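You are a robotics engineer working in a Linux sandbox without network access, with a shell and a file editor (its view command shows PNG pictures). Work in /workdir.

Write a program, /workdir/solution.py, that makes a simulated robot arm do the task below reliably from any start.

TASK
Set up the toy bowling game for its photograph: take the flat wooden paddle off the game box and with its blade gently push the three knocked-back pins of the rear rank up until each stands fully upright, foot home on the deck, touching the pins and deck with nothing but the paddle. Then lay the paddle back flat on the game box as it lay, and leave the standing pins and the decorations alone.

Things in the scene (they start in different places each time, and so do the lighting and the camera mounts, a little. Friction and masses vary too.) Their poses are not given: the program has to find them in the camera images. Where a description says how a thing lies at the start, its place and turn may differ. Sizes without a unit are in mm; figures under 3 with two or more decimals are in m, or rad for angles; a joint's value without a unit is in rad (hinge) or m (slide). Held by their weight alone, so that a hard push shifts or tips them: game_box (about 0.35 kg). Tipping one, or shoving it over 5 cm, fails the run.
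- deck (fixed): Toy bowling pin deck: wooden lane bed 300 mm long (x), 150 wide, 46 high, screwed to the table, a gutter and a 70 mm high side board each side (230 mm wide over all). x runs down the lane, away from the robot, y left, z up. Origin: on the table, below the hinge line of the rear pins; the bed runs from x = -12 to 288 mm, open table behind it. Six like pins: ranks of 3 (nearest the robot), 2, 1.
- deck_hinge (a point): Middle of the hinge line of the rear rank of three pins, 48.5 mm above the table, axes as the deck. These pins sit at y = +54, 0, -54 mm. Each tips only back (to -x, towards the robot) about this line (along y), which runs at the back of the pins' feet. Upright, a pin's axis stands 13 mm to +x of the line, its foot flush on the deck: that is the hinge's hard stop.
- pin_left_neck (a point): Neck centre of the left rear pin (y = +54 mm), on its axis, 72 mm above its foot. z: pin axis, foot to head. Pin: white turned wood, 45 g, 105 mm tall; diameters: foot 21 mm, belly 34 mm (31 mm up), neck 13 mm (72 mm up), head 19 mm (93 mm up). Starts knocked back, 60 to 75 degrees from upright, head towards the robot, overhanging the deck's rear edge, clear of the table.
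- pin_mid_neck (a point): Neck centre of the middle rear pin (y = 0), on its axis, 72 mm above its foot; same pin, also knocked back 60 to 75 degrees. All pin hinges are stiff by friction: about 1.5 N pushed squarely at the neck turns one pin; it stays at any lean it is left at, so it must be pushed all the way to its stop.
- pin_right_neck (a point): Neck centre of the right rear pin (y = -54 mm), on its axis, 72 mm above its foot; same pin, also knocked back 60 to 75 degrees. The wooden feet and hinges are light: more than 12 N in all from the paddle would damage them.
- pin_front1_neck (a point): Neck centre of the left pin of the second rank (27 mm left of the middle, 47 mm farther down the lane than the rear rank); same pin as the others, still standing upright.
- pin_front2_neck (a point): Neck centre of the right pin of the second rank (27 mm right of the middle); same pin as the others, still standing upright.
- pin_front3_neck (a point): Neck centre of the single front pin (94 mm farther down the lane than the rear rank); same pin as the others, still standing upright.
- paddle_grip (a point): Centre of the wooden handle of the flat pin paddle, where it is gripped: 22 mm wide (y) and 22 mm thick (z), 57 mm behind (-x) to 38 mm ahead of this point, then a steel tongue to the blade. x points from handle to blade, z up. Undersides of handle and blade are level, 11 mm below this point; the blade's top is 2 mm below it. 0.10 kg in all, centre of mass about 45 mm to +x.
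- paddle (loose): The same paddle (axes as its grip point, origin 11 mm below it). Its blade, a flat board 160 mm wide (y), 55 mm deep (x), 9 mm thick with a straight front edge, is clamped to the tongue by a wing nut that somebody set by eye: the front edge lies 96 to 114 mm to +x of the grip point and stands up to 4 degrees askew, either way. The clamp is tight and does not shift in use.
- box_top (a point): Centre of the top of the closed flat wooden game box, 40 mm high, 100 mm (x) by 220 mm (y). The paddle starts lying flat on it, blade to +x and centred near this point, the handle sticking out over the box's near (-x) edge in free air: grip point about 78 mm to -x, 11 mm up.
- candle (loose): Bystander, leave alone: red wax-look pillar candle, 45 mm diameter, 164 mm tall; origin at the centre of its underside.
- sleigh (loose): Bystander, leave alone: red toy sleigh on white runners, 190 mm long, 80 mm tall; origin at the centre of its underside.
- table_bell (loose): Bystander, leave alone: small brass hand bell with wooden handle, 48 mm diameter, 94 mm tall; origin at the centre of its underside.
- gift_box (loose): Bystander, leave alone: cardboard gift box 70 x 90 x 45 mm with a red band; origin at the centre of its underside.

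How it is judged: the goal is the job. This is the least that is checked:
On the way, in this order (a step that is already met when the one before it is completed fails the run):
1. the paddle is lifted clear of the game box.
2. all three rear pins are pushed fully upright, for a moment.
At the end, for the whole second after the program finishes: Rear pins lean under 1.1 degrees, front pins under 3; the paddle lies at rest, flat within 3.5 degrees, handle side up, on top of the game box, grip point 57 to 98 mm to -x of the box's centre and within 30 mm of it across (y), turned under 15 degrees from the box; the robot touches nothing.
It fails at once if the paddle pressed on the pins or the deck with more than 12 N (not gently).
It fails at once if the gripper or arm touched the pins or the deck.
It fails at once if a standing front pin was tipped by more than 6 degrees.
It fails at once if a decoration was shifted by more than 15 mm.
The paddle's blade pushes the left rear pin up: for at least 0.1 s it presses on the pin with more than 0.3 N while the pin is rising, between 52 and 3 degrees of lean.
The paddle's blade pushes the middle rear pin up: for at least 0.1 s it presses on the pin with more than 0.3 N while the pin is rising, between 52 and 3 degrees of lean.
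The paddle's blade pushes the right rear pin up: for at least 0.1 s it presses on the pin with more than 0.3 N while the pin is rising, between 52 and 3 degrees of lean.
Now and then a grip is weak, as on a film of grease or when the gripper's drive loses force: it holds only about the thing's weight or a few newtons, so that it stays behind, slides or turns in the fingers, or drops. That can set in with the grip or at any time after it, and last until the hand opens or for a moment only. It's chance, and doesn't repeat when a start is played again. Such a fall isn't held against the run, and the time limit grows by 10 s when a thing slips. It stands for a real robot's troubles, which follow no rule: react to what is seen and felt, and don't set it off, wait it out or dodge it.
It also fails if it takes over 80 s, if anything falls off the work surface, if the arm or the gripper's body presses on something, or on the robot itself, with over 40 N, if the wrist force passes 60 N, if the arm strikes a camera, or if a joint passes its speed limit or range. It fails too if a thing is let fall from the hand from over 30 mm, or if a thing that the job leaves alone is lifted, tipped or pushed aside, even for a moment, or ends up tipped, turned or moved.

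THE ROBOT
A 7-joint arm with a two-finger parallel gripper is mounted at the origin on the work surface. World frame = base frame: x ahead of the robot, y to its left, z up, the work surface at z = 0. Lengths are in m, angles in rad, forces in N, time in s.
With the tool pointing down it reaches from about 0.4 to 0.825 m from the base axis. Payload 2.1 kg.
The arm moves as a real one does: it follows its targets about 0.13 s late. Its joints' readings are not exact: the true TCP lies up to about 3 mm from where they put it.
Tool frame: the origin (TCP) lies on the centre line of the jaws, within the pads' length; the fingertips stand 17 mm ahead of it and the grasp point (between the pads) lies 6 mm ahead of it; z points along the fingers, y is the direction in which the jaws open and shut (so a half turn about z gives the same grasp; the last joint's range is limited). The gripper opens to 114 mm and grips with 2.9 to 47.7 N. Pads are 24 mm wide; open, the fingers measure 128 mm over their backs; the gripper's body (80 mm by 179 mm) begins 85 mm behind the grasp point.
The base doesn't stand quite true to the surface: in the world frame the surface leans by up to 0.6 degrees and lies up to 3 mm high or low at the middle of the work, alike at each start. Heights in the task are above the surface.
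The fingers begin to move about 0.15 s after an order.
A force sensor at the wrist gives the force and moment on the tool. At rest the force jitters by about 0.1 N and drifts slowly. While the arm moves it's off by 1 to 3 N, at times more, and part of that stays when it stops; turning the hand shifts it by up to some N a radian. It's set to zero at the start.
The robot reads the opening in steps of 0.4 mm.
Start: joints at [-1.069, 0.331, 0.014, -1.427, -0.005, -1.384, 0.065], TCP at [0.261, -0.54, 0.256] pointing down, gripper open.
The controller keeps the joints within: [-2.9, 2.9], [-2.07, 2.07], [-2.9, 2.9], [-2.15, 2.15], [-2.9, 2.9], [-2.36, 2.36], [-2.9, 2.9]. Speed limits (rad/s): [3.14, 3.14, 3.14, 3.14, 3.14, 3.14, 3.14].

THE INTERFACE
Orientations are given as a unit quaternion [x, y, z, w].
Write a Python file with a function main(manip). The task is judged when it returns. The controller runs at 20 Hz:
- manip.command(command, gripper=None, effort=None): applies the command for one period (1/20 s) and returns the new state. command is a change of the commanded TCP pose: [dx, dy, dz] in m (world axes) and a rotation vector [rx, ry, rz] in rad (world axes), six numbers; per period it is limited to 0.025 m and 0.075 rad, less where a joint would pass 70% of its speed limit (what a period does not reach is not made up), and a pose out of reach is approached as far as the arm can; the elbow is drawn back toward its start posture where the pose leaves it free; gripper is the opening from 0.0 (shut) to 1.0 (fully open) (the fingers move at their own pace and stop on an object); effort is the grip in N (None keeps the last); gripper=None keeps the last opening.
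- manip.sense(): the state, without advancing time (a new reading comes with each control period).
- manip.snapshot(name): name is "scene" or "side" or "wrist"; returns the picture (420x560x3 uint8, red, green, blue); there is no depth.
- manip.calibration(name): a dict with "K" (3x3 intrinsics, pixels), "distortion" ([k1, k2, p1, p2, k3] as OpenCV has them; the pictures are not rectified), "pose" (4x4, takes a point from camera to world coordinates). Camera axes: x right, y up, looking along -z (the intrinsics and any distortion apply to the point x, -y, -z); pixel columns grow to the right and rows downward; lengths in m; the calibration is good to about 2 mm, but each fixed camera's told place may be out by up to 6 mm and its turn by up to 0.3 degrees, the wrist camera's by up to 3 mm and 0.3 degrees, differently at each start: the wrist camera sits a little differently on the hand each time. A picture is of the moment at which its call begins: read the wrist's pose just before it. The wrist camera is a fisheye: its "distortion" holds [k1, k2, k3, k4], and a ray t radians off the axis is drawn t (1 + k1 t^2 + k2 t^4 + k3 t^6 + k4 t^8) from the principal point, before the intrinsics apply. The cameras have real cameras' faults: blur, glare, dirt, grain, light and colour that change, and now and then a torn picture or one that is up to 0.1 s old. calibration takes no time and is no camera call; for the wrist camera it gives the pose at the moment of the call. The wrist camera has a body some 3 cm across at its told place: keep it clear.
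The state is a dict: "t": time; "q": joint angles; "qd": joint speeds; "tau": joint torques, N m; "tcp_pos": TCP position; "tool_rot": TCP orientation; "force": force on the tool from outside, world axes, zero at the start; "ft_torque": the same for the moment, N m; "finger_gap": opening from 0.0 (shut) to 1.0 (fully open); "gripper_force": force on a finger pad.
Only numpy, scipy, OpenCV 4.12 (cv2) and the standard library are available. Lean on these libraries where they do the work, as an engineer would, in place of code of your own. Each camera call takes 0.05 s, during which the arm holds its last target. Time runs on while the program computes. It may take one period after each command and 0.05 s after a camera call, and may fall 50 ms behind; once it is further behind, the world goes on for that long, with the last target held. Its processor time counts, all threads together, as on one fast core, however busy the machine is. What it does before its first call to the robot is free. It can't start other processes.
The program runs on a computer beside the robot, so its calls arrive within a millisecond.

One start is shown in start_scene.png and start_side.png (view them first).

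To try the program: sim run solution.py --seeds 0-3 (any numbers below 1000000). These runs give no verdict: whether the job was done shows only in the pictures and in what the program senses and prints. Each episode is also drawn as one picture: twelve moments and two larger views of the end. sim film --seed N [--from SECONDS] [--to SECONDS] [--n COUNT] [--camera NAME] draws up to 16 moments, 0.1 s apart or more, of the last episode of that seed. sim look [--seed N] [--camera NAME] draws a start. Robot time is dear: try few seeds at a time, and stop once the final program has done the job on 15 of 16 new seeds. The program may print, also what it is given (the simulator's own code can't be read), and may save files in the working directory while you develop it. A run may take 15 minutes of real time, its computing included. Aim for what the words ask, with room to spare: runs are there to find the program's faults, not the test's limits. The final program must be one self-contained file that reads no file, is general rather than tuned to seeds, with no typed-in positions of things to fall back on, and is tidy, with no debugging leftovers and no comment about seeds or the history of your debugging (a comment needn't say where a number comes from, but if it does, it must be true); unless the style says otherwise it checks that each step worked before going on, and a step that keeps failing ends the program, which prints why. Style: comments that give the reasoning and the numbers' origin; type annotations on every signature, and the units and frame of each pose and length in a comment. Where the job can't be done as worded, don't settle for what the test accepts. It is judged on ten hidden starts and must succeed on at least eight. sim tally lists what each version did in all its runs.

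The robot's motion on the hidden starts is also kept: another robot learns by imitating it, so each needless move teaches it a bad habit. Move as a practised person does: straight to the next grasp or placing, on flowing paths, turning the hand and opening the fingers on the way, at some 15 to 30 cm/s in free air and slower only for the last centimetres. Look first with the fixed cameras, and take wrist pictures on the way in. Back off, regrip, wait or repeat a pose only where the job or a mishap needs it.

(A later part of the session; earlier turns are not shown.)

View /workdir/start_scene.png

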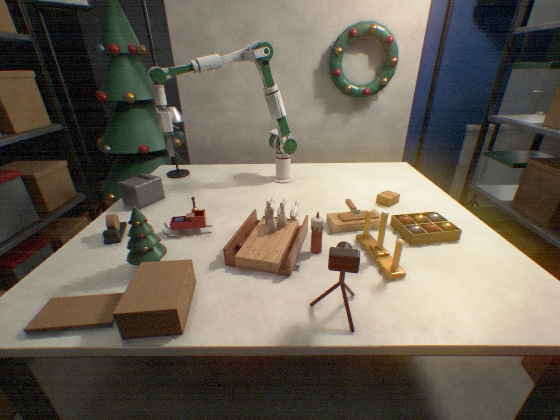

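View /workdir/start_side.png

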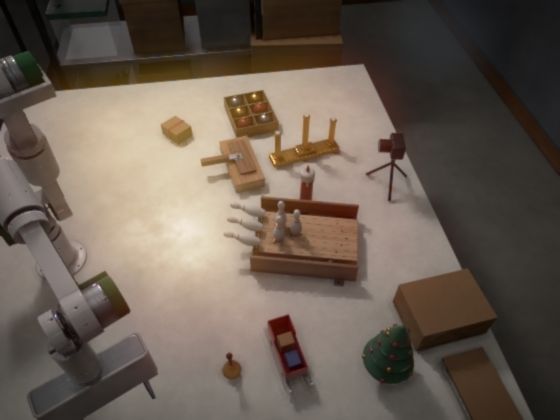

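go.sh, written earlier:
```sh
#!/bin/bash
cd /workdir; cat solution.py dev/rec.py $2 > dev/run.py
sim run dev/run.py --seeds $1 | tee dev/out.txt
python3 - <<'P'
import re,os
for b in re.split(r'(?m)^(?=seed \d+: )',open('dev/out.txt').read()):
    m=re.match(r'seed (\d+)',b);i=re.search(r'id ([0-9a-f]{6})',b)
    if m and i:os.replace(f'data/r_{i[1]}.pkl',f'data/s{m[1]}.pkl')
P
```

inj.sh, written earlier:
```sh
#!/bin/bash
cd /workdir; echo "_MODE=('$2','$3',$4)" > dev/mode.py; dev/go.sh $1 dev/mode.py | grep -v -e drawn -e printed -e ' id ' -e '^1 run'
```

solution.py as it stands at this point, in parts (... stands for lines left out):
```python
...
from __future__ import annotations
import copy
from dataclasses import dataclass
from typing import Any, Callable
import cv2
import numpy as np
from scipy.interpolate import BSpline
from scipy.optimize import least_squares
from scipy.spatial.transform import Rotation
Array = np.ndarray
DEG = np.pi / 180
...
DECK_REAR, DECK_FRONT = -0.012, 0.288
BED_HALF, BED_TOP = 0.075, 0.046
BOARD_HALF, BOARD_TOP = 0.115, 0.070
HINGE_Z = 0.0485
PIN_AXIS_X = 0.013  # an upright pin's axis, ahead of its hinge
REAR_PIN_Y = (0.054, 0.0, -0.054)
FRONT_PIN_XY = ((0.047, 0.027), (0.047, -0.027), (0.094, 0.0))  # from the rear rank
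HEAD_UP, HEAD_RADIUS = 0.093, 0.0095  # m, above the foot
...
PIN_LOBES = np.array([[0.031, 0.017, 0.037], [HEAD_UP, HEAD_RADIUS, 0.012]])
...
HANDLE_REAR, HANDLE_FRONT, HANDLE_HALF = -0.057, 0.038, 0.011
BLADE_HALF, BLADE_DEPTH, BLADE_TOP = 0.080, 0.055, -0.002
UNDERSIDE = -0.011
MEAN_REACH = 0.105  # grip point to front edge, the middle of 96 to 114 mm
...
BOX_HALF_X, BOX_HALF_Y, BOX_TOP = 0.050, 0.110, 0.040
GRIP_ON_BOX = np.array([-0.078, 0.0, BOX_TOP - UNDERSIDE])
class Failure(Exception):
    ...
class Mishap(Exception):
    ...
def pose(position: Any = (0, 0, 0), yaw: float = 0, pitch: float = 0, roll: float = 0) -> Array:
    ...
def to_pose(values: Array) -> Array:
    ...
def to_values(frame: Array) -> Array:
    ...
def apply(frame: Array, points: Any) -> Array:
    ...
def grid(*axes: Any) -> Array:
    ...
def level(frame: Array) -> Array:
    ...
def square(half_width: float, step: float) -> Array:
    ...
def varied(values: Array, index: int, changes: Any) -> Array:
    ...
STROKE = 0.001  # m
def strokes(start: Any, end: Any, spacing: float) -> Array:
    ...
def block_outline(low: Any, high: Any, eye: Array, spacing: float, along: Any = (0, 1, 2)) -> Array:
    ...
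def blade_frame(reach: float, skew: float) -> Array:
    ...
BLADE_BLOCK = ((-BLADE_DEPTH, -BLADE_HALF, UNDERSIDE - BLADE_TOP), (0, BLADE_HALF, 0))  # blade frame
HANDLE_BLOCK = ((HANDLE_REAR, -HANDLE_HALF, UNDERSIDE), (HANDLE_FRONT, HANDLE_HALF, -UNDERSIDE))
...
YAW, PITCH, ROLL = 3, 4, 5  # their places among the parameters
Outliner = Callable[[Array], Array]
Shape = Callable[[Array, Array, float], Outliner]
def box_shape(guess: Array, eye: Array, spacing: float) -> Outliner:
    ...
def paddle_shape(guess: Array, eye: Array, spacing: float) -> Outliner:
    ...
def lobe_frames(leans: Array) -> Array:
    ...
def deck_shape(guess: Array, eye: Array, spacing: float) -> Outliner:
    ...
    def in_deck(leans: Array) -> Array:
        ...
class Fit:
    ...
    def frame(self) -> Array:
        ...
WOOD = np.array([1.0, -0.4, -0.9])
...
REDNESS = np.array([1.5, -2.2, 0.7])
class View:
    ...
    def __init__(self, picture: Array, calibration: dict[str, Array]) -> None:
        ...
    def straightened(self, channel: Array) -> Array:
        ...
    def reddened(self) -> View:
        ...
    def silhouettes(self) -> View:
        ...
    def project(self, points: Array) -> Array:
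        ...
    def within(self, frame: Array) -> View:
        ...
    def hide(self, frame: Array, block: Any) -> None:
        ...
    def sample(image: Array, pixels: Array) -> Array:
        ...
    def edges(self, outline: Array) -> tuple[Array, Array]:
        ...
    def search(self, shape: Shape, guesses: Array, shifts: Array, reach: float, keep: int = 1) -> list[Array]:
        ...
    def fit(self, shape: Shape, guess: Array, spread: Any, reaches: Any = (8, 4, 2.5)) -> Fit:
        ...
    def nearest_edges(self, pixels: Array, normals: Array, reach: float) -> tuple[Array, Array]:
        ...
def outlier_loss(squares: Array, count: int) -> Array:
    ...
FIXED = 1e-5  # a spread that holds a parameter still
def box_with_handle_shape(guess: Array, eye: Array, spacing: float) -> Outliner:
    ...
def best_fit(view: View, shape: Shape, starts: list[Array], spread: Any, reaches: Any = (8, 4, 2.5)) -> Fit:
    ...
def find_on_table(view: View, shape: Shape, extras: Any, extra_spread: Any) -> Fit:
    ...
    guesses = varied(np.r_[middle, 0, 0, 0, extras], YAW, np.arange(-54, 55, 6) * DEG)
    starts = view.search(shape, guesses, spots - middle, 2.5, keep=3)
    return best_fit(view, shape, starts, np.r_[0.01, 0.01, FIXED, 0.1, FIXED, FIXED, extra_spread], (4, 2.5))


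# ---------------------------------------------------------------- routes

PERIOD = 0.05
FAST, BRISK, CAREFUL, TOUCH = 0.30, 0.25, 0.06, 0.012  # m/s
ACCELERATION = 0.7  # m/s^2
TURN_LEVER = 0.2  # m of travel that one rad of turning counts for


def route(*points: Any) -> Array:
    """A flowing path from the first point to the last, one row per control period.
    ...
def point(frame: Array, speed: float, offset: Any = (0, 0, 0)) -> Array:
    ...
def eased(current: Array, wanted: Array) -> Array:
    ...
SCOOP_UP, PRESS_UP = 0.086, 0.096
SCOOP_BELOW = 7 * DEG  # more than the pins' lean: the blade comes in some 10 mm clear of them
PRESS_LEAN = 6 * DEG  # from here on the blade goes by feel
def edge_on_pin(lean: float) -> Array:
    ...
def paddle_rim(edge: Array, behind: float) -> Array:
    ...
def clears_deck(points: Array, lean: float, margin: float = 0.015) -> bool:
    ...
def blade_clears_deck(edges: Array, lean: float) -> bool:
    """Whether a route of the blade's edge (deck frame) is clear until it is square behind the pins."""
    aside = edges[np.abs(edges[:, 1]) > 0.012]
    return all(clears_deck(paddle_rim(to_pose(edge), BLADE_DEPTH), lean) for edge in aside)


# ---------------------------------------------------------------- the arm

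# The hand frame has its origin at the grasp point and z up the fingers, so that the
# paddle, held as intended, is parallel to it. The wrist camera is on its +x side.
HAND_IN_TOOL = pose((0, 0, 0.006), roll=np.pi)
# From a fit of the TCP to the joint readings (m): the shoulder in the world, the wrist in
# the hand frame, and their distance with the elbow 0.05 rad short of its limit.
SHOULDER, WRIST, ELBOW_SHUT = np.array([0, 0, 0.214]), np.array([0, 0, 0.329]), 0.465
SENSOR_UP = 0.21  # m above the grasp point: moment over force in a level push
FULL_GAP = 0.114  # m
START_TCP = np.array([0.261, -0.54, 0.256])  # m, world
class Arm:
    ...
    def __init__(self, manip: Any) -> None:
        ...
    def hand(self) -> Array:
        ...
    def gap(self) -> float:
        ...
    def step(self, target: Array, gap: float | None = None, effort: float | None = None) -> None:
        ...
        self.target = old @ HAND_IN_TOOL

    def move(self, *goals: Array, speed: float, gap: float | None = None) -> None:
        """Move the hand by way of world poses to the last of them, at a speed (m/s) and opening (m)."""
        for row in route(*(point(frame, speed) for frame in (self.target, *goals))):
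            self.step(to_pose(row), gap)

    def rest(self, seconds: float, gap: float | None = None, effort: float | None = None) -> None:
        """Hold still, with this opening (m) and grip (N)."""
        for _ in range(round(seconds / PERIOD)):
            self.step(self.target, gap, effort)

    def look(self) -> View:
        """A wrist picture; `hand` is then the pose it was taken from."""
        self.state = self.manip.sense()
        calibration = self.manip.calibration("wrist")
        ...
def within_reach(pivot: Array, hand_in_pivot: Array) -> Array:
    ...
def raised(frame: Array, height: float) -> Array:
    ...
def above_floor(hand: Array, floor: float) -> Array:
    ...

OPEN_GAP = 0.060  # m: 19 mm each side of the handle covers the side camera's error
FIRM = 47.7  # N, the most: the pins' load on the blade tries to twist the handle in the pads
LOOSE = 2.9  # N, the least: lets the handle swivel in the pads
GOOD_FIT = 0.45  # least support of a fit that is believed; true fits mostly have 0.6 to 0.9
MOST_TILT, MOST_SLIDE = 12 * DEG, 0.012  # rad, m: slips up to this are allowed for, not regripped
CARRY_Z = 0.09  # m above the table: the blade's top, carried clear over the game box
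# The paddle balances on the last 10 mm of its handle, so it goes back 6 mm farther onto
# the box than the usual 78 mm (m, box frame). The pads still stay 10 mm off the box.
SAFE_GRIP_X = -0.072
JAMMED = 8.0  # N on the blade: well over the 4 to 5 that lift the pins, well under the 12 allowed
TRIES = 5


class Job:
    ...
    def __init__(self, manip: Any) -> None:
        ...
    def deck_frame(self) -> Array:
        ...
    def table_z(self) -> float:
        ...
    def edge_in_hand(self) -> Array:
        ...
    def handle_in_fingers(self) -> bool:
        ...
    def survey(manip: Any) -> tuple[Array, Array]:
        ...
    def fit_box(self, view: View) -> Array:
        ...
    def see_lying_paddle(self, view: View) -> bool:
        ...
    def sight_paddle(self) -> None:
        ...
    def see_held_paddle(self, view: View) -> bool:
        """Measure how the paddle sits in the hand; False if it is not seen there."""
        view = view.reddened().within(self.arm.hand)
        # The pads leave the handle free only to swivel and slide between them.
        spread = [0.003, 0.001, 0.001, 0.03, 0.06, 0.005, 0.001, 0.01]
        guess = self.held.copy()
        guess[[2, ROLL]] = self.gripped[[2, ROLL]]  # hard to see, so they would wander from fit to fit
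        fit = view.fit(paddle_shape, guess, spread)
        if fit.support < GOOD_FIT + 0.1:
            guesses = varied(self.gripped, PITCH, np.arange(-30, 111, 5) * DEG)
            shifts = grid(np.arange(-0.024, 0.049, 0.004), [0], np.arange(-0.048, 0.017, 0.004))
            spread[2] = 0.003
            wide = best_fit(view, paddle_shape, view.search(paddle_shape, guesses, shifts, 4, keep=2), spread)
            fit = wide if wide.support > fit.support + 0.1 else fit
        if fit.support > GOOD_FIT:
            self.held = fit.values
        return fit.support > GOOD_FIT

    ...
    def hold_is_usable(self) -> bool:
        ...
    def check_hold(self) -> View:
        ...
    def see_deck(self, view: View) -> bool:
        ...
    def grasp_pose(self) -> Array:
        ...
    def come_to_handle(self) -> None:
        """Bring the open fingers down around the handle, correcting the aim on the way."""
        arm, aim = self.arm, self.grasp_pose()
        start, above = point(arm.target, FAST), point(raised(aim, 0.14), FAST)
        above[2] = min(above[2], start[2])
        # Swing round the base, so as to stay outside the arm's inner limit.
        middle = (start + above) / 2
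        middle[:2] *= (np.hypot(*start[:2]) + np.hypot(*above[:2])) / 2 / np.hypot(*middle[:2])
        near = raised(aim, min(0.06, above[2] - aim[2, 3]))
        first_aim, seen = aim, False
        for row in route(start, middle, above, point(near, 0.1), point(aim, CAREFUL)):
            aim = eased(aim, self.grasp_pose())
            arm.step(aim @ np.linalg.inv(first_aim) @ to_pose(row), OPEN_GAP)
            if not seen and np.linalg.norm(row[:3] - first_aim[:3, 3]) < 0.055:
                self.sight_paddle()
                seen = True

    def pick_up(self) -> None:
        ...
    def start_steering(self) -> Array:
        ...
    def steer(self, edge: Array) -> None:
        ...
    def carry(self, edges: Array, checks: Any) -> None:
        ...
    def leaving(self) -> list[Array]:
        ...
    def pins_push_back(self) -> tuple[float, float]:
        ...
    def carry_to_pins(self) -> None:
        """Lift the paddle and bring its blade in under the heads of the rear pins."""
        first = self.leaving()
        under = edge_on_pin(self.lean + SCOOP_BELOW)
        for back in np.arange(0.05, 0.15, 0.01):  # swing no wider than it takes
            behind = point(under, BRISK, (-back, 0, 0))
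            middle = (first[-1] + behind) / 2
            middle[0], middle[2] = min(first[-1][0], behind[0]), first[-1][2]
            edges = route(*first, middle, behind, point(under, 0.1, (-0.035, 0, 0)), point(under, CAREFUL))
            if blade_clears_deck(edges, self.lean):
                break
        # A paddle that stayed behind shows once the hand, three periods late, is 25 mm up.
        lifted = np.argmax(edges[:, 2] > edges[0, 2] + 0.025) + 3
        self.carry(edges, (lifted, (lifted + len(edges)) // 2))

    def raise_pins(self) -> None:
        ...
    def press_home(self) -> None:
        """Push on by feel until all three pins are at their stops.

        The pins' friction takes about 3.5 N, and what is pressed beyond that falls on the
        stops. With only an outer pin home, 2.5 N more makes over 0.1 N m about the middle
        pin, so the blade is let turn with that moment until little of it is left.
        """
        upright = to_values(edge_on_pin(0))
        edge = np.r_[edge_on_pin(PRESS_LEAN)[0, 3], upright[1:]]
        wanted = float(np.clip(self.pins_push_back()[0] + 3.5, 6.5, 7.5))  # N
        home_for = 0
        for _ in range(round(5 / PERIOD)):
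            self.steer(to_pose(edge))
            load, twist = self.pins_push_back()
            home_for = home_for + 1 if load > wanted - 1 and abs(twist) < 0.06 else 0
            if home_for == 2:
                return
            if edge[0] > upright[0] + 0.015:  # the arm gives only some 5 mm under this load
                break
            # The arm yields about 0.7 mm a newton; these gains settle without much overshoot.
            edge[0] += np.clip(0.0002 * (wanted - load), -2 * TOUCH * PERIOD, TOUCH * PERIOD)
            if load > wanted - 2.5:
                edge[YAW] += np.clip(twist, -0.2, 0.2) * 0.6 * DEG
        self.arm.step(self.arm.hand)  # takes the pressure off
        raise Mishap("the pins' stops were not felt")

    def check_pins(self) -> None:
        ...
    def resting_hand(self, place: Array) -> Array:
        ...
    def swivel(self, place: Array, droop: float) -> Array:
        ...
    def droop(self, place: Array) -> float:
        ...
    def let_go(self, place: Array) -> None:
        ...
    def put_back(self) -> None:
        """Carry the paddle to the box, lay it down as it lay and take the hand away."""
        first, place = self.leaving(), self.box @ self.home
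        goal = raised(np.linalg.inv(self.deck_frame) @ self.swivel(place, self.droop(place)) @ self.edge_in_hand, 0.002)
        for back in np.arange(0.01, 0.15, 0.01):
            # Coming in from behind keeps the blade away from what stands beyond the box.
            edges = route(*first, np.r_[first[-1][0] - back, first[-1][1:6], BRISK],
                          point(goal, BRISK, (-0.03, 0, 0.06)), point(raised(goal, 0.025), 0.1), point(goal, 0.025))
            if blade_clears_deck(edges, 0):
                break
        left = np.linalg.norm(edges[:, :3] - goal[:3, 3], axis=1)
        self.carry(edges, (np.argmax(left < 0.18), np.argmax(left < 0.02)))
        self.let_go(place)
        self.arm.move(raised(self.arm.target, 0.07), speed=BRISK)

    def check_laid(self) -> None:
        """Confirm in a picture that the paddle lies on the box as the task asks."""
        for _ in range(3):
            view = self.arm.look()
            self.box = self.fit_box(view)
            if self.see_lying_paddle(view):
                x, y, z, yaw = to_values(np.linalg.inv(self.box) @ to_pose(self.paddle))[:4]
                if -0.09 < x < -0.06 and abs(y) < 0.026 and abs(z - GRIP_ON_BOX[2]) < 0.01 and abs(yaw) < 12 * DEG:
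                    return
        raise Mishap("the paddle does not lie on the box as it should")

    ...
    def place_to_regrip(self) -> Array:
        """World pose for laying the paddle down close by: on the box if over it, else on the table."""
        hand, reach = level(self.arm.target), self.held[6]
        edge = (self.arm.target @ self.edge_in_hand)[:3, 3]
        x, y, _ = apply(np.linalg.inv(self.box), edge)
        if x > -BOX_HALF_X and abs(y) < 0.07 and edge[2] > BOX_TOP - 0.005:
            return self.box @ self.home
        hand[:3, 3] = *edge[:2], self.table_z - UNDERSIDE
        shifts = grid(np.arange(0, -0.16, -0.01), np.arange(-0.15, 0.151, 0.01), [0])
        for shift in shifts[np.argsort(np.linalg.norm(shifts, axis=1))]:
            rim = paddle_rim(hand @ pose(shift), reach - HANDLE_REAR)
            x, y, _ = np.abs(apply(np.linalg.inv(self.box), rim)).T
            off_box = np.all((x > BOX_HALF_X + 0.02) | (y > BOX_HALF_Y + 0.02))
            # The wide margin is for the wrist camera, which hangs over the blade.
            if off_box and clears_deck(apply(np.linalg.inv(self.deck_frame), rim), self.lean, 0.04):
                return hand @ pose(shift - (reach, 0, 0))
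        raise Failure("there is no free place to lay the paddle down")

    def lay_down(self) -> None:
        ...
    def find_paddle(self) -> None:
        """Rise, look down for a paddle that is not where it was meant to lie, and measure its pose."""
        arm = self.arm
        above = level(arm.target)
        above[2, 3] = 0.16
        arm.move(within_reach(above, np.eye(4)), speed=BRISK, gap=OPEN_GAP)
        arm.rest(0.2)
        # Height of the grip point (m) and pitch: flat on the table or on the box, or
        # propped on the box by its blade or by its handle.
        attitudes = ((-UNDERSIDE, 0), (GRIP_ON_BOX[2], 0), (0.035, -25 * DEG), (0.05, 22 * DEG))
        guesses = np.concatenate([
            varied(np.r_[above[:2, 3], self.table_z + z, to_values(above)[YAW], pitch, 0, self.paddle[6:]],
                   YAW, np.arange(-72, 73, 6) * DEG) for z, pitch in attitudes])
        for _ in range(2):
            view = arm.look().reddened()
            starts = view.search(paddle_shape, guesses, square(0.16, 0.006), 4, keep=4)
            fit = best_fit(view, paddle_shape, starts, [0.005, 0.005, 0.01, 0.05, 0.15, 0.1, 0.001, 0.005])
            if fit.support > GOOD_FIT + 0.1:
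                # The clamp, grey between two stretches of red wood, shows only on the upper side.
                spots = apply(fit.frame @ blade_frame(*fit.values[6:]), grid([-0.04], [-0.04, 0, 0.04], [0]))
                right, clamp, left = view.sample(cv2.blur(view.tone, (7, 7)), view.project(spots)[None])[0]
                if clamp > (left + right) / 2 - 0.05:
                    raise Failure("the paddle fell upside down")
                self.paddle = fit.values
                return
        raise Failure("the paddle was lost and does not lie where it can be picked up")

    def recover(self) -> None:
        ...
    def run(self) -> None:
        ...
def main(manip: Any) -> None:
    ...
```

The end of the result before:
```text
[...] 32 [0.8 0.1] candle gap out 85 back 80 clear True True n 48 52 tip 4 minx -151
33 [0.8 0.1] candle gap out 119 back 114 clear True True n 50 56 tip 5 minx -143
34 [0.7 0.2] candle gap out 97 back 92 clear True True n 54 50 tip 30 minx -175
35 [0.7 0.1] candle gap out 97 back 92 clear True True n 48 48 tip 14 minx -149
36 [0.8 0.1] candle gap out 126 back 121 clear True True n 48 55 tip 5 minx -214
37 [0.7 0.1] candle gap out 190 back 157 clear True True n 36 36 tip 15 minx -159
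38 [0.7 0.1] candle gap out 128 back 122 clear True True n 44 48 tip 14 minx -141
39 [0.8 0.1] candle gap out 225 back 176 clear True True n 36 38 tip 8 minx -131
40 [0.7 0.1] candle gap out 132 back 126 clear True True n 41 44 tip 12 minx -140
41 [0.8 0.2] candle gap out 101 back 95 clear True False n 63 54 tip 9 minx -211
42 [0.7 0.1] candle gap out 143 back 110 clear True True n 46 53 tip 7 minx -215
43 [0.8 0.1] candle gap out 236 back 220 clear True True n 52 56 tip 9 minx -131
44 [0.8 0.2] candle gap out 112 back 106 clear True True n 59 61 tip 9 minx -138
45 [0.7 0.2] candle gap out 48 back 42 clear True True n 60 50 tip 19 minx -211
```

```bash
cd /workdir && cp dev/tail.py dev/tail_old.py && python3 - <<'E'
s=open('dev/tail.py').read()
s=s.replace('''    return all(clears_deck(paddle_rim(to_pose(edge), BLADE_DEPTH), lean) for edge in aside)
''','''    return all(clears_deck(paddle_rim(to_pose(edge), BLADE_DEPTH), lean) for edge in aside)


def corner(at_pins: Array, at_box: Array, wide: float) -> Array:
    """A route point (deck frame) between two others that bends the way round the deck's rear corner.

    `wide` runs from 0, for the straight way, to 1, for a right angle behind the box.
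    """
    bend = at_box.copy()
    bend[0] = min(at_pins[0], at_box[0])
    middle = (at_pins + at_box) / 2
    middle[2] = at_box[2]
    return middle + wide * (bend - middle)
''')
s=s.replace('''        for back in np.arange(0.05, 0.15, 0.01):  # swing no wider than it takes
            behind = point(under, BRISK, (-back, 0, 0))
            middle = (first[-1] + behind) / 2
            middle[0], middle[2] = min(first[-1][0], behind[0]), first[-1][2]
            edges = route(*first, middle, behind, point(under, 0.1, (-0.035, 0, 0)), point(under, CAREFUL))
''','''        for wide in np.arange(0, 1.3, 0.15):  # swing no wider than it takes
            behind = point(under, BRISK, (-0.05 - 0.03 * wide, 0, 0))
            edges = route(*first, corner(behind, first[-1], wide), behind,
                          point(under, 0.1, (-0.035, 0, 0)), point(under, CAREFUL))
''')
s=s.replace('''        for back in np.arange(0.01, 0.15, 0.01):
            # Coming in from behind keeps the blade away from what stands beyond the box.
            edges = route(*first, np.r_[first[-1][0] - back, first[-1][1:6], BRISK],
                          point(goal, BRISK, (-0.03, 0, 0.06)), point(raised(goal, 0.025), 0.1), point(goal, 0.025))
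''','''        # Coming in from behind keeps the blade away from what stands beyond the box.
        over = point(goal, BRISK, (-0.03, 0, 0.06))
        for wide in np.arange(0, 1.3, 0.15):
            behind = np.r_[first[-1][0] - 0.015 - 0.03 * wide, first[-1][1:6], BRISK]
            edges = route(*first, behind, corner(behind, over, wide), over,
                          point(raised(goal, 0.025), 0.1), point(goal, 0.025))
''')
open('dev/tail.py','w').write(s)
E
cat dev/head.py dev/tail.py > solution.py; cd dev; python3 t11.py
```

View /workdir/pics/a.png

```text
1 [0.9 0.2] candle gap out 126 back 121 clear True True n 50 43 tip 9 minx -150
2 [0.7 0.1] candle gap out 49 back 43 clear True True n 44 44 tip 0 minx -131
3 [0.8 0.1] candle gap out 76 back 70 clear True True n 49 45 tip 8 minx -136
4 [0.7 0.2] candle gap out 101 back 68 clear True True n 33 38 tip 0 minx -178
5 [0.8 0.1] candle gap out 180 back 130 clear True True n 34 34 tip 0 minx -143
6 [0.8 0.1] candle gap out 82 back 79 clear True True n 46 41 tip 3 minx -153
7 [0.8 0.1] candle gap out 149 back 98 clear True True n 40 44 tip 0 minx -181
8 [0.8 0.1] candle gap out 131 back 125 clear True True n 46 44 tip 11 minx -140
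9 [0.8 0.1] candle gap out 192 back 136 clear True True n 51 54 tip 6 minx -189
10 [0.8 0.1] candle gap out 197 back 150 clear True True n 47 52 tip 0 minx -251
11 [0.7 0.1] candle gap out 148 back 115 clear True True n 49 57 tip 1 minx -394
12 [0.9 0.3] candle gap out 281 back 275 clear True True n 54 47 tip 13 minx -140
13 [0.7 0.2] candle gap out 217 back 154 clear True True n 48 51 tip 4 minx -138
14 [0.7 0.1] candle gap out 152 back 110 clear True True n 48 51 tip 0 minx -166
15 [0.7 0.1] candle gap out 201 back 159 clear True True n 39 40 tip 16 minx -135
16 [0.8 0.2] candle gap out 218 back 203 clear True True n 53 49 tip 14 minx -137
17 [0.8 0.1] candle gap out 164 back 138 clear True True n 48 50 tip 0 minx -130
18 [0.8 0.1] candle gap out 165 back 159 clear True True n 49 47 tip 18 minx -140
19 [0.7 0.1] candle gap out 91 back 85 clear True True n 48 45 tip 10 minx -138
20 [0.7 0.1] candle gap out 155 back 126 clear True True n 42 45 tip 5 minx -176
21 [0.7 0.2] candle gap out 54 back 47 clear True True n 59 54 tip 21 minx -138
22 [0.7 0.1] candle gap out 184 back 136 clear True True n 57 55 tip 9 minx -132
23 [0.8 0.1] candle gap out 79 back 73 clear True True n 47 42 tip 5 minx -144
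24 [0.8 0.1] candle gap out 93 back 88 clear True True n 47 41 tip 5 minx -143
25 [0.8 0.1] candle gap out 228 back 223 clear True True n 44 42 tip 21 minx -140
26 [0.8 0.1] candle gap out 58 back 53 clear True True n 59 52 tip 12 minx -138
27 [0.8 0.1] candle gap out 180 back 142 clear True True n 40 40 tip 0 minx -130
28 [0.7 0.2] candle gap out 95 back 89 clear True True n 42 47 tip 0 minx -232
29 [0.8 0.1] candle gap out 72 back 68 clear True True n 54 49 tip 17 minx -142
30 [0.8 0.1] candle gap out 163 back 157 clear True True n 41 37 tip 13 minx -146
31 [0.8 0.1] candle gap out 52 back 46 clear True True n 54 49 tip 4 minx -139
32 [0.8 0.1] candle gap out 85 back 80 clear True True n 48 49 tip 3 minx -147
33 [0.8 0.1] candle gap out 119 back 118 clear True True n 50 52 tip 5 minx -143
34 [0.7 0.2] candle gap out 97 back 92 clear True True n 51 45 tip 25 minx -142
35 [0.7 0.1] candle gap out 97 back 93 clear True True n 48 46 tip 12 minx -140
36 [0.8 0.1] candle gap out 126 back 121 clear True True n 48 52 tip 4 minx -214
37 [0.7 0.1] candle gap out 190 back 160 clear True True n 36 36 tip 13 minx -145
38 [0.7 0.1] candle gap out 128 back 122 clear True True n 44 46 tip 14 minx -137
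39 [0.8 0.1] candle gap out 225 back 176 clear True True n 37 38 tip 8 minx -134
40 [0.7 0.1] candle gap out 132 back 126 clear True True n 42 42 tip 12 minx -139
41 [0.8 0.2] candle gap out 101 back 95 clear True True n 51 45 tip 3 minx -140
42 [0.7 0.1] candle gap out 139 back 115 clear True True n 45 50 tip 6 minx -215
43 [0.8 0.1] candle gap out 236 back 226 clear True True n 52 53 tip 9 minx -128
44 [0.8 0.2] candle gap out 112 back 106 clear True True n 60 55 tip 10 minx -132
45 [0.7 0.2] candle gap out 48 back 42 clear True True n 49 43 tip 10 minx -141
```

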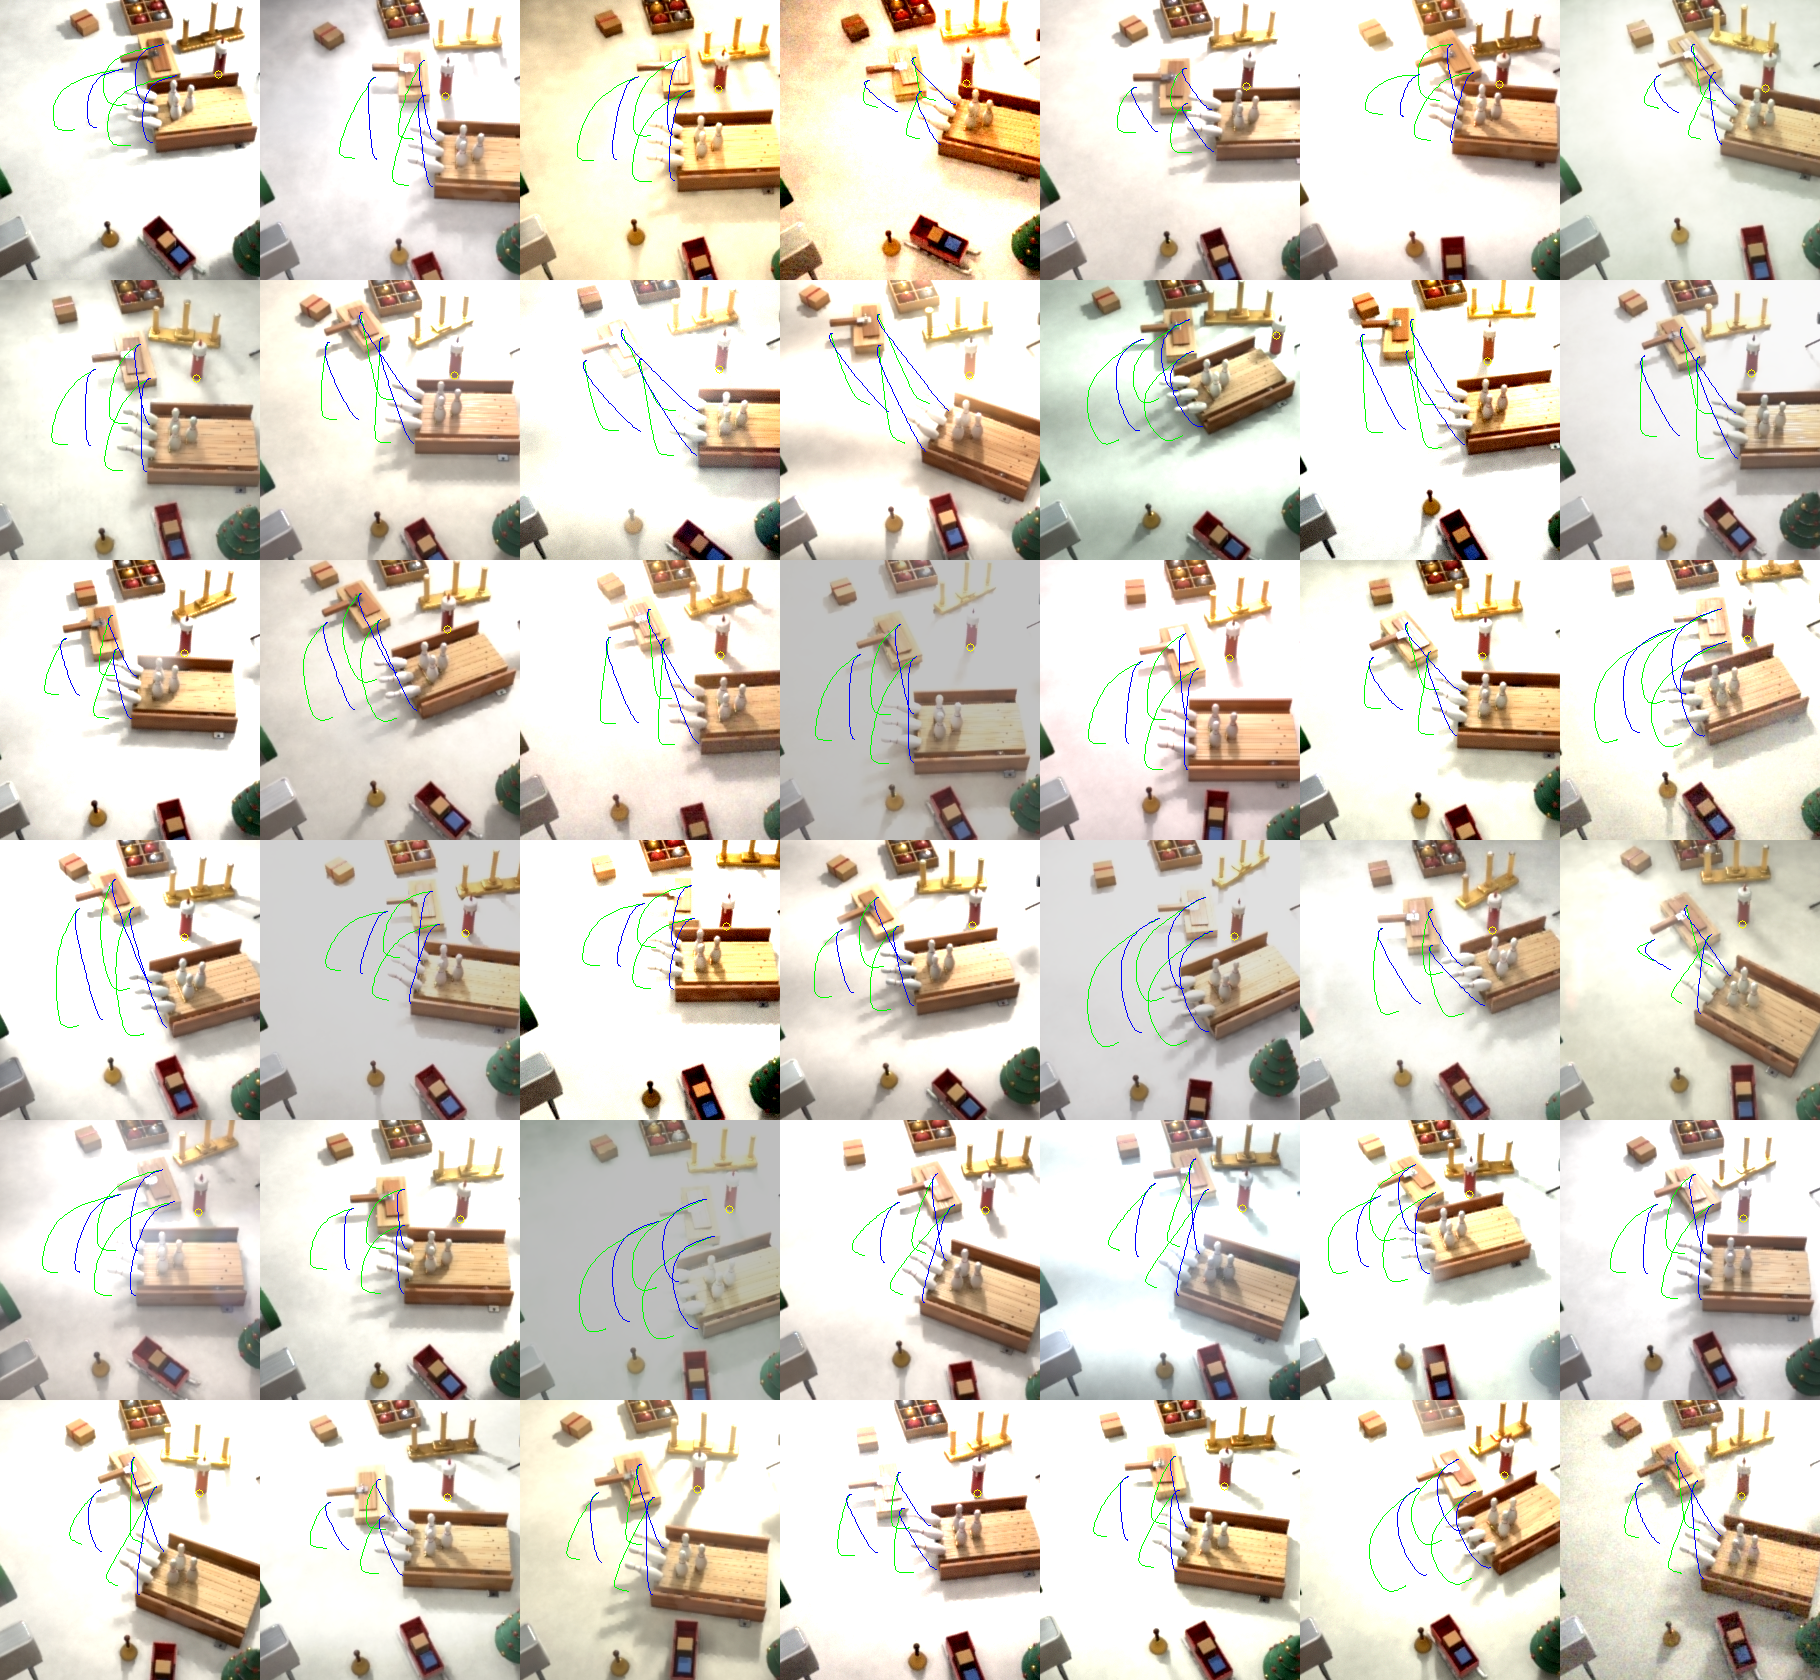

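```bash
cd /workdir && python3 - <<'E'
s=open('dev/tail.py').read()
def R(a,b):
    global s
    assert s.count(a)==1,a
    s=s.replace(a,b)
R('''    def rest(self, seconds: float, gap: float | None = None, effort: float | None = None) -> None:
        """Hold still, with this opening (m) and grip (N)."""
        for _ in range(round(seconds / PERIOD)):
            self.step(self.target, gap, effort)''','''    def rest(self, seconds: float, effort: float | None = None) -> None:
        """Hold still, with this grip (N)."""
        for _ in range(round(seconds / PERIOD)):
            self.step(self.target, effort=effort)''')
R('''# The paddle balances on the last 10 mm of its handle, so it goes back 6 mm farther onto
# the box than the usual 78 mm (m, box frame). The pads still stay 10 mm off the box.''',
'''# At the usual 78 mm only the last 10 mm of the handle rest on the box, so the paddle goes
# back at least 6 mm farther on than that (m, box frame). The pads still stay 10 mm off the box.''')
R("PERIOD = 0.05\n","PERIOD = 0.05  # s\n")
R("under = edge_on_pin(self.lean + SCOOP_BELOW)\n","under = edge_on_pin(self.lean + SCOOP_BELOW)  # deck frame, as is the route (m)\n")
R("        start, above = point(arm.target, FAST), point(raised(aim, 0.14), FAST)\n","        start, above = point(arm.target, FAST), point(raised(aim, 0.14), FAST)  # m, world\n")
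R("        edge = np.r_[edge_on_pin(PRESS_LEAN)[0, 3], upright[1:]]\n","        edge = np.r_[edge_on_pin(PRESS_LEAN)[0, 3], upright[1:]]  # as in to_pose, deck frame\n")
R('''        first, place = self.leaving(), self.box @ self.home
''','''        first, place = self.leaving(), self.box @ self.home  # the paddle's place, world
        # Where the blade's edge ends up, 2 mm above the box; deck frame, as is the route (m).
''')
R("to_values(np.linalg.inv(self.box) @ to_pose(self.paddle))[:4]\n","to_values(np.linalg.inv(self.box) @ to_pose(self.paddle))[:4]  # m, rad; box frame\n")
R("        above[2, 3] = 0.16\n","        above[2, 3] = 0.16  # m, world\n")
R("        edge = (self.arm.target @ self.edge_in_hand)[:3, 3]\n","        edge = (self.arm.target @ self.edge_in_hand)[:3, 3]  # m, world\n")
R("        # The pads leave the handle free only to swivel and slide between them.\n","        # The pads leave the handle free only to swivel and slide between them (m, rad; hand frame).\n")
open('dev/tail.py','w').write(s)
E
cat dev/head.py dev/tail.py > solution.py
python3 - <<'E'
import ast,re
src=open('/workdir/solution.py').read();t=ast.parse(src)
names=set()
for n in ast.walk(t):
    if isinstance(n,(ast.FunctionDef,ast.ClassDef)):names.add(n.name)
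    if isinstance(n,ast.Name) and isinstance(n.ctx,ast.Store):names.add(n.id)
    if isinstance(n,ast.Attribute) and isinstance(n.ctx,ast.Store):names.add(n.attr)
    if isinstance(n,ast.FunctionDef):
        if n.returns is None or any(a.annotation is None and a.arg!='self' for a in n.args.args+n.args.kwonlyargs):print('unannotated',n.name)
print([x for x in names if len(re.findall(r'\b'+x+r'\b',src))<2]);print(max(map(len,src.splitlines())))
E
cat dev/rec.py dev/audit.py; dev/go.sh 41 dev/audit.py; dev/go.sh 1 dev/audit.py
```

```text
['main']
120

# ---- development recorder
import pickle as _pk, hashlib as _h, time as _t, traceback as _tb
_main=main
class _Rec:
    def __init__(s,m): s.m=m;s.log=[];s.pics=[];s.ev=[];s.tag='';s.last=None
    def sense(s): return _fake(s,s.m.sense())
    def calibration(s,n): return s.m.calibration(n)
    def snapshot(s,n):
        st=s.m.sense();cal=s.m.calibration(n);im=s.m.snapshot(n);s.pics.append(dict(cam=n,cal=cal,s=st,im=im,tag=s.tag,fits=[]));return im
    def command(s,c,g=None,e=None):
        c,g,e=_hook(s,c,g,e)
        st=_fake(s,s.m.command(c,g,e));s.log.append(dict(st,c=np.array(c),g=g,tag=s.tag));return st
_MODE=None
def _hook(s,c,g,e):
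    if _MODE is None:return c,g,e
    kind,tag,n=_MODE;st=s.__dict__.setdefault('h',dict(n=0,on=False,done=False,k=0))
    if s.tag==tag:st['n']+=1
    if st['n']>=n and not st['done'] and not st['on']:st['on']=True;s.ev.append('[%s@%.1f]'%(kind,s.m.sense()['t']))
    if st['on']:
        st['k']+=1
        if g is not None and g>.3:st['on']=False;st['done']=True;return c,g,47.7
        if kind in('grease','drive'):e=2.9
        if kind=='brief':
            e=2.9
            if st['k']>6:e=47.7;st['on']=False;st['done']=True
        if kind=='drop':
            g=.24
            if st['k']>7:g=0;st['on']=False;st['done']=True
    return c,g,e
def _fake(s,st):
    if _MODE and _MODE[0] in('grease','brief') and s.__dict__.get('h',{}).get('on'):return dict(st,gripper_force=47.7)
    return st
def main(manip):
    r=_Rec(manip);f0=View.fit
    def fit(self,shape,guess,*a,**k):
        f=f0(self,shape,guess,*a,**k);v=f.values.copy()
        if np.abs(self.eye-r.pics[-1]['cal']['pose'][:3,3]).max()>1e-6:v[:6]=to_values(r.job.arm.hand@to_pose(v))
        r.pics[-1]['fits'].append((shape.__name__,guess.copy(),v,f.support));return f
    View.fit=fit
    def wrap(n):
        g=getattr(Job,n)
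        def w(self,*a,**k):
            r.tag=n;r.job=self;r.ev.append('%s@%.1f'%(n,manip.sense()['t']));return g(self,*a,**k)
        setattr(Job,n,w)
    for n in('pick_up','carry_to_pins','raise_pins','press_home','put_back','recover','lay_down','find_paddle','check_pins','check_laid','let_go'):
        if hasattr(Job,n):wrap(n)
    try:_main(r)
    except Exception:print(_tb.format_exc())
    if globals().get('_AUDIT'):
        j=r.job;a=j.arm;r.tag='audit';View.fit=f0
        g=j.deck_frame@pose((-.135,0,.19));a.move(raised(a.target,.1),g,speed=.3);a.rest(.5);L=[]
        for _ in range(3):
            v=a.look();x=np.r_[j.deck[:6],0,0,0];x=v.search(deck_shape,x[None],square(.012,.002),3)[0]
            f=v.fit(deck_shape,x,[.005,.005,.005,.02,.01,.01,.1,.1,.1],(8,4,2.5,2.5));L.append(f.values[6:])
        print('AUDIT leans',np.degrees(np.median(L,0)).round(2),'%.2f'%f.support)
    k=_h.md5(r.pics[0]['im'].tobytes()).hexdigest()[:6];print(' '.join(r.ev));print('id',k)
    _pk.dump((r.log,r.pics),open('data/r_%s.pkl'%k,'wb'))
_AUDIT=True
seed 41: ran (20.44 s, 0.14 s of it while the program computed)
  peaks (forces smoothed over 0.04 s; joint_speed as a share of its limit): {'wrist_N': 7.45, 'joint_speed': 0.38}
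  printed:
    Done: the pins are up and the paddle is back on the box.
    AUDIT leans [-0.17 -0.07  0.22] 0.74
    pick_up@0.3 carry_to_pins@5.1 raise_pins@7.9 press_home@10.7 check_pins@12.3 put_back@12.9 let_go@15.3 check_laid@16.7
    id 827733
seed 41 drawn, picture: /workdir/pics/film_50_41.png
1 run
seed 1: ran (19.84 s, 0.29 s of it while the program computed)
  peaks (forces smoothed over 0.04 s; joint_speed as a share of its limit): {'wrist_N': 7.18, 'joint_speed': 0.3}
  printed:
    Done: the pins are up and the paddle is back on the box.
    AUDIT leans [0.81 0.61 1.17] 0.74
    pick_up@0.4 carry_to_pins@5.6 raise_pins@8.2 press_home@11.0 check_pins@12.1 put_back@12.8 let_go@14.9 check_laid@16.3
    id 018d12
seed 1 drawn, picture: /workdir/pics/film_51_1.png
1 run
```

```bash
cd /workdir && cat dev/t5.py; cd dev; python3 t5.py 1 41; python3 show.py 1 | tail -40
```

View /workdir/pics/film_51_1.png

```text
from show import *
np.set_printoptions(precision=2)
for k in sys.argv[1:]:
    log,pics=pickle.load(open(f'/workdir/data/s{k}.pkl','rb'))
    I=[i for i,s in enumerate(log) if s['tag']=='press_home']
    if not I:continue
    j=[i for i,s in enumerate(log) if s['tag']=='raise_pins'][0]
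    M0=np.mean([s['ft_torque'] for s in log[j-3:j+1]],0);F0=np.mean([s['force'] for s in log[j-3:j+1]],0)
    P=[f[2] for p in pics if p['tag']=='raise_pins' for f in p['fits'] if f[0]=='paddle_shape'][-1];R=pose(yaw=P[3]+P[7])[:3,:3]
    L=[];T=[]
    for s in log[I[0]:I[-1]+3]:
        m=(s['ft_torque']-M0)@R;r=np.array([P[6]*np.cos(P[7]),-P[6]*np.sin(P[7])+.04*np.sin(P[7])])
        fx,fy=-m[1]/.21,m[0]/.21
        L.append(-fx);T.append(m[2]-(r[0]*fy-r[1]*fx))
    A=[np.linalg.norm(s['force']-F0) for s in log[j:I[0]]];B=[((s['ft_torque']-M0)@R)[1]/.21 for s in log[j:I[0]]]
    print(k,'arc max F %.1f load %.1f'%(max(A),max(B)),'n',len(I),'peak',((log[I[-1]]['force']-F0)@R),'\n load',np.array(L)[[0,5,10]],np.array(L[-12:]),'\n twist',np.array(T)[[0,5,10]],np.array(T[-12:]))
1 arc max F 5.3 load 4.3 n 23 peak [-6.77  0.28  1.32] 
 load [3.3  3.33 3.2 ] [3.23 3.21 3.19 3.19 3.25 3.98 4.71 5.56 6.03 6.38 6.61 6.73] 
 twist [-0.   -0.01 -0.  ] [-0.01 -0.01 -0.01 -0.01 -0.01 -0.04 -0.05 -0.06 -0.05 -0.04 -0.04 -0.03]
41 arc max F 4.4 load 4.2 n 32 peak [-8.48  0.87  2.31] 
 load [3.26 3.29 3.17] [4.03 4.28 4.4  5.64 6.03 6.36 6.5  6.61 6.67 6.75 6.74 6.74] 
 twist [0.   0.01 0.01] [-0.1  -0.11 -0.12 -0.05 -0.07 -0.08 -0.07 -0.07 -0.06 -0.04 -0.04 -0.03]
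0.10  deck_shape [601.6  30.1  -0.    1.2   0.    0. ] [60.8 67.4 66.7] 0.53
0.10  deck_shape [600.2  35.   -0.   -0.8   0.    0. ] [64.8 64.  64. ] 0.50
0.10  deck_shape [601.3  28.3  -0.    1.9   0.    0. ] [68.8 70.3 67.2] 0.49
0.10  box_with_handle_shape [642.7 290.9  -0.    7.5   0.    0. ] [] 0.61
0.10  box_with_handle_shape [642.6 291.9  -0.    8.    0.    0. ] [] 0.62
0.10  box_with_handle_shape [644.4 269.8   0.   -4.   -0.    0. ] [] 0.48
4.29 pick_up box_shape [637.  308.1   0.4   7.6  -0.1  -0.1] [] 0.91
4.29 pick_up paddle in hand [ -2.1  14.7 -70.9   0.7   0.3   0.2] [104.   -2.7] edge W [666.  299.2  45.5   5.2   0.1   0.2] 0.90
5.09 pick_up paddle in hand [-0.7  0.  -2.9  0.  -0.   0.5] [104.6  -2.6] edge W [666.3 298.8  45.6   5.3   0.1   0.5] 0.89
5.54 pick_up paddle in hand [ 1.3  1.9  0.7 -0.8 -0.1  0.6] [104.5  -2.6] edge W [666.  300.1  45.8   5.1   0.2   0.5] 0.85
5.54 pick_up box_shape [637.1 308.1  -0.6   7.7   0.    0.2] [] 0.87
6.04 carry_to paddle in hand [ 1.3  1.9  0.8 -0.8  0.4  0.7] [104.5  -2.7] edge W [649.1 294.   72.2   4.2   0.3   0.3] 0.90
7.09 carry_to paddle in hand [ 1.2  1.9  0.8 -0.8  0.2  0.6] [104.9  -2.7] edge W [458.  168.6  78.4   3.4   5.9  -0.1] 0.90
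8.19 raise_pi paddle in hand [ 1.2  1.9  0.7 -0.7  0.   0.6] [105.   -2.9] edge W [514.8  29.2  63.9   1.2   3.    0.1] 0.80
8.19 raise_pi deck_shape [600.1  32.2   3.3   0.1   0.    0. ] [62.1 67.6 64.3] 0.27
8.19 raise_pi deck_shape [602.8  38.2  -5.2   2.4   0.1   0.2] [60.7 70.2 63.8] 0.62
9.09 raise_pi paddle in hand [ 1.2  1.8  0.6 -0.8  0.7  0.5] [105.   -2.9] edge W [530.9  34.   85.9   2.    1.1  -0.2] 0.82
9.09 raise_pi deck_shape [602.1  38.7  -4.5   2.3   0.1   0.5] [61.8 61.5 60.3] 0.75
9.74 raise_pi paddle in hand [ 1.3  1.9  0.4 -0.8  0.2  0.4] [105.   -2.8] edge W [554.2  36.7 113.7   2.3  -0.6  -0. ] 0.76
9.74 raise_pi deck_shape [601.7  38.8  -4.8   2.3   0.1   0.7] [36.8 37.1 36.5] 0.78
10.34 raise_pi paddle in hand [ 1.2  1.9  0.1 -0.9 -0.4  0.4] [105.   -2.7] edge W [574.8  38.5 129.1   2.3  -0.7   0.1] 0.74
10.34 raise_pi deck_shape [601.7  38.4  -4.6   2.5   0.4   0.4] [20.2 21.4 22.6] 0.77
12.74 check_pi paddle in hand [ 1.3  1.9  0.3 -0.8 -0.6  0.6] [105.   -2.8] edge W [590.   37.6 138.1   2.3  -0.3   0.2] 0.74
12.74 check_pi deck_shape [600.4  38.4  -3.8   2.3   0.9   0.5] [0.9 0.7 1.3] 0.73
13.59 put_back paddle in hand [ 1.5  1.8  0.3 -0.8 -0.6  0.4] [104.8  -2.7] edge W [561.2 142.3 122.5   3.6   0.1   0.1] 0.76
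14.49 put_back paddle in hand [ 1.3  1.9  0.7 -0.8  0.3  0.6] [104.6  -2.7] edge W [657.7 300.8  79.4   5.1   0.8   0.8] 0.90
16.34 check_la box_shape [637.2 307.9  -0.3   7.7  -0.1   0.2] [] 0.94
16.34 check_la paddle in hand [  1.3   1.7 -61.9  -1.    0.3  -0. ] [103.9  -2.8] edge W [671.9 300.1  45.4   4.5   0.    0.1] 0.93
```

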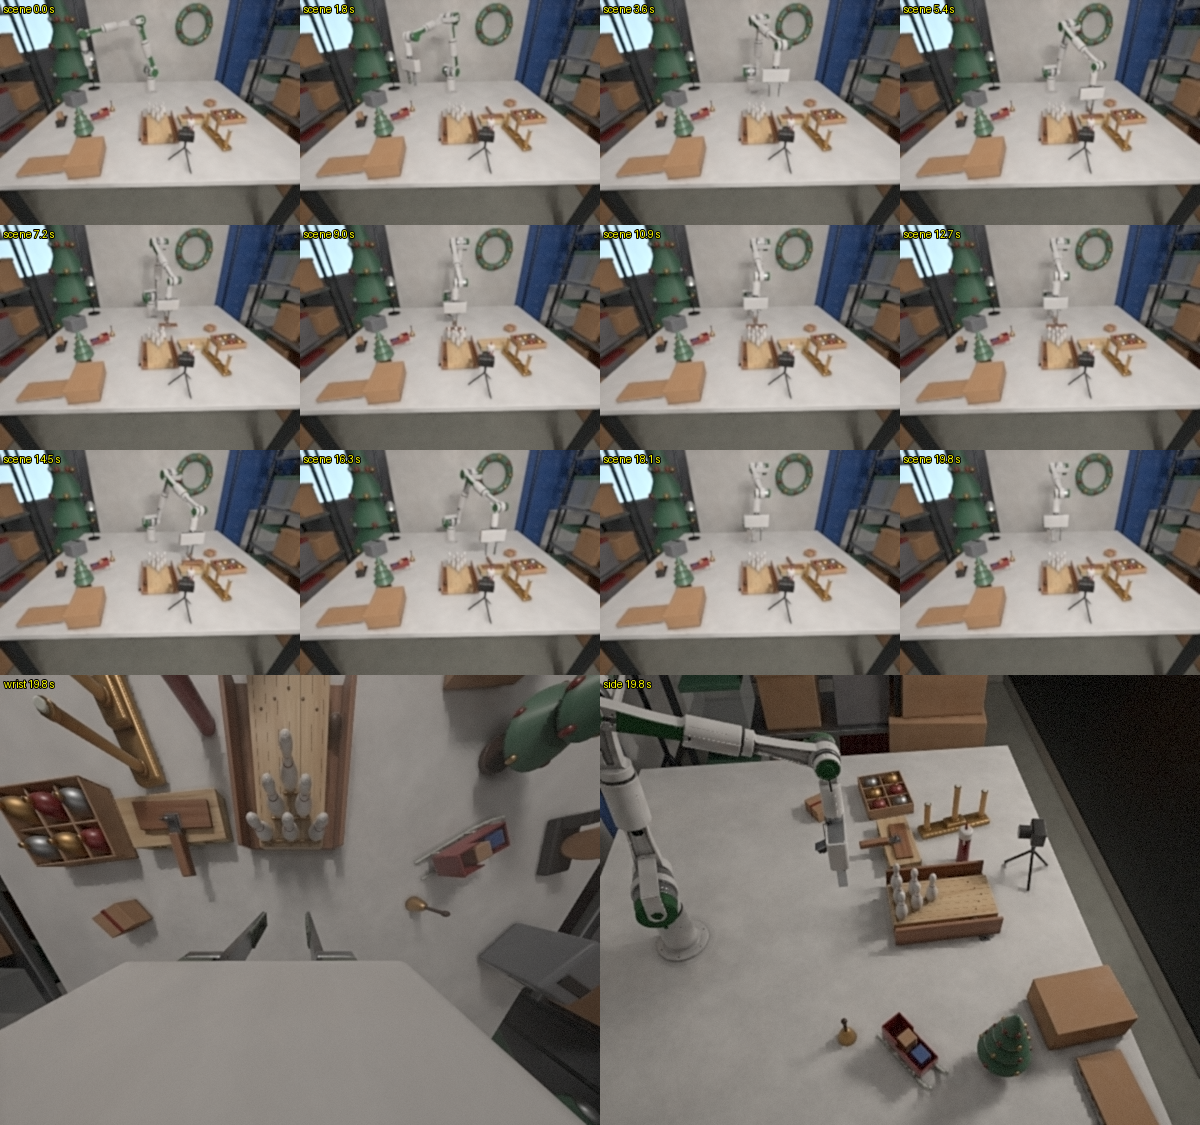

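```bash
cd /workdir && dev/inj.sh 9 brief raise_pins 30; dev/inj.sh 12 grease press_home 5; dev/inj.sh 26 grease put_back 20
```

```text
seed 9: ran (25.32 s, 0.22 s of it while the program computed)
  peaks (forces smoothed over 0.04 s; joint_speed as a share of its limit): {'wrist_N': 21.15, 'joint_speed': 0.31}
    Trying again: the paddle slipped in the fingers.
    Done: the pins are up and the paddle is back on the box.
    pick_up@0.4 carry_to_pins@5.8 raise_pins@8.4 [brief@10.0] recover@10.6 lay_down@10.9 let_go@11.7 pick_up@14.5 carry_to_pins@15.2 raise_pins@16.6 press_home@18.2 check_pins@19.4 put_back@20.1 let_go@22.8 check_laid@24.0
seed 12: ran (27.4 s, 0.2 s of it while the program computed)
  peaks (forces smoothed over 0.04 s; joint_speed as a share of its limit): {'wrist_N': 5.8, 'joint_speed': 0.39}
    Trying again: the pins' stops were not felt.
    Done: the pins are up and the paddle is back on the box.
    pick_up@0.3 carry_to_pins@5.5 raise_pins@8.2 press_home@11.1 [grease@11.2] recover@13.4 lay_down@13.7 let_go@15.4 pick_up@16.9 carry_to_pins@17.6 raise_pins@19.1 press_home@20.1 check_pins@21.6 put_back@22.2 let_go@24.6 check_laid@26.1
seed 26: ran (18.55 s, 0.2 s of it while the program computed)
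  peaks (forces smoothed over 0.04 s; joint_speed as a share of its limit): {'wrist_N': 6.97, 'joint_speed': 0.39}
    Done: the pins are up and the paddle is back on the box.
    pick_up@0.3 carry_to_pins@5.3 raise_pins@8.3 press_home@11.1 check_pins@12.3 put_back@13.0 [grease@13.9] let_go@15.7 check_laid@17.2
```

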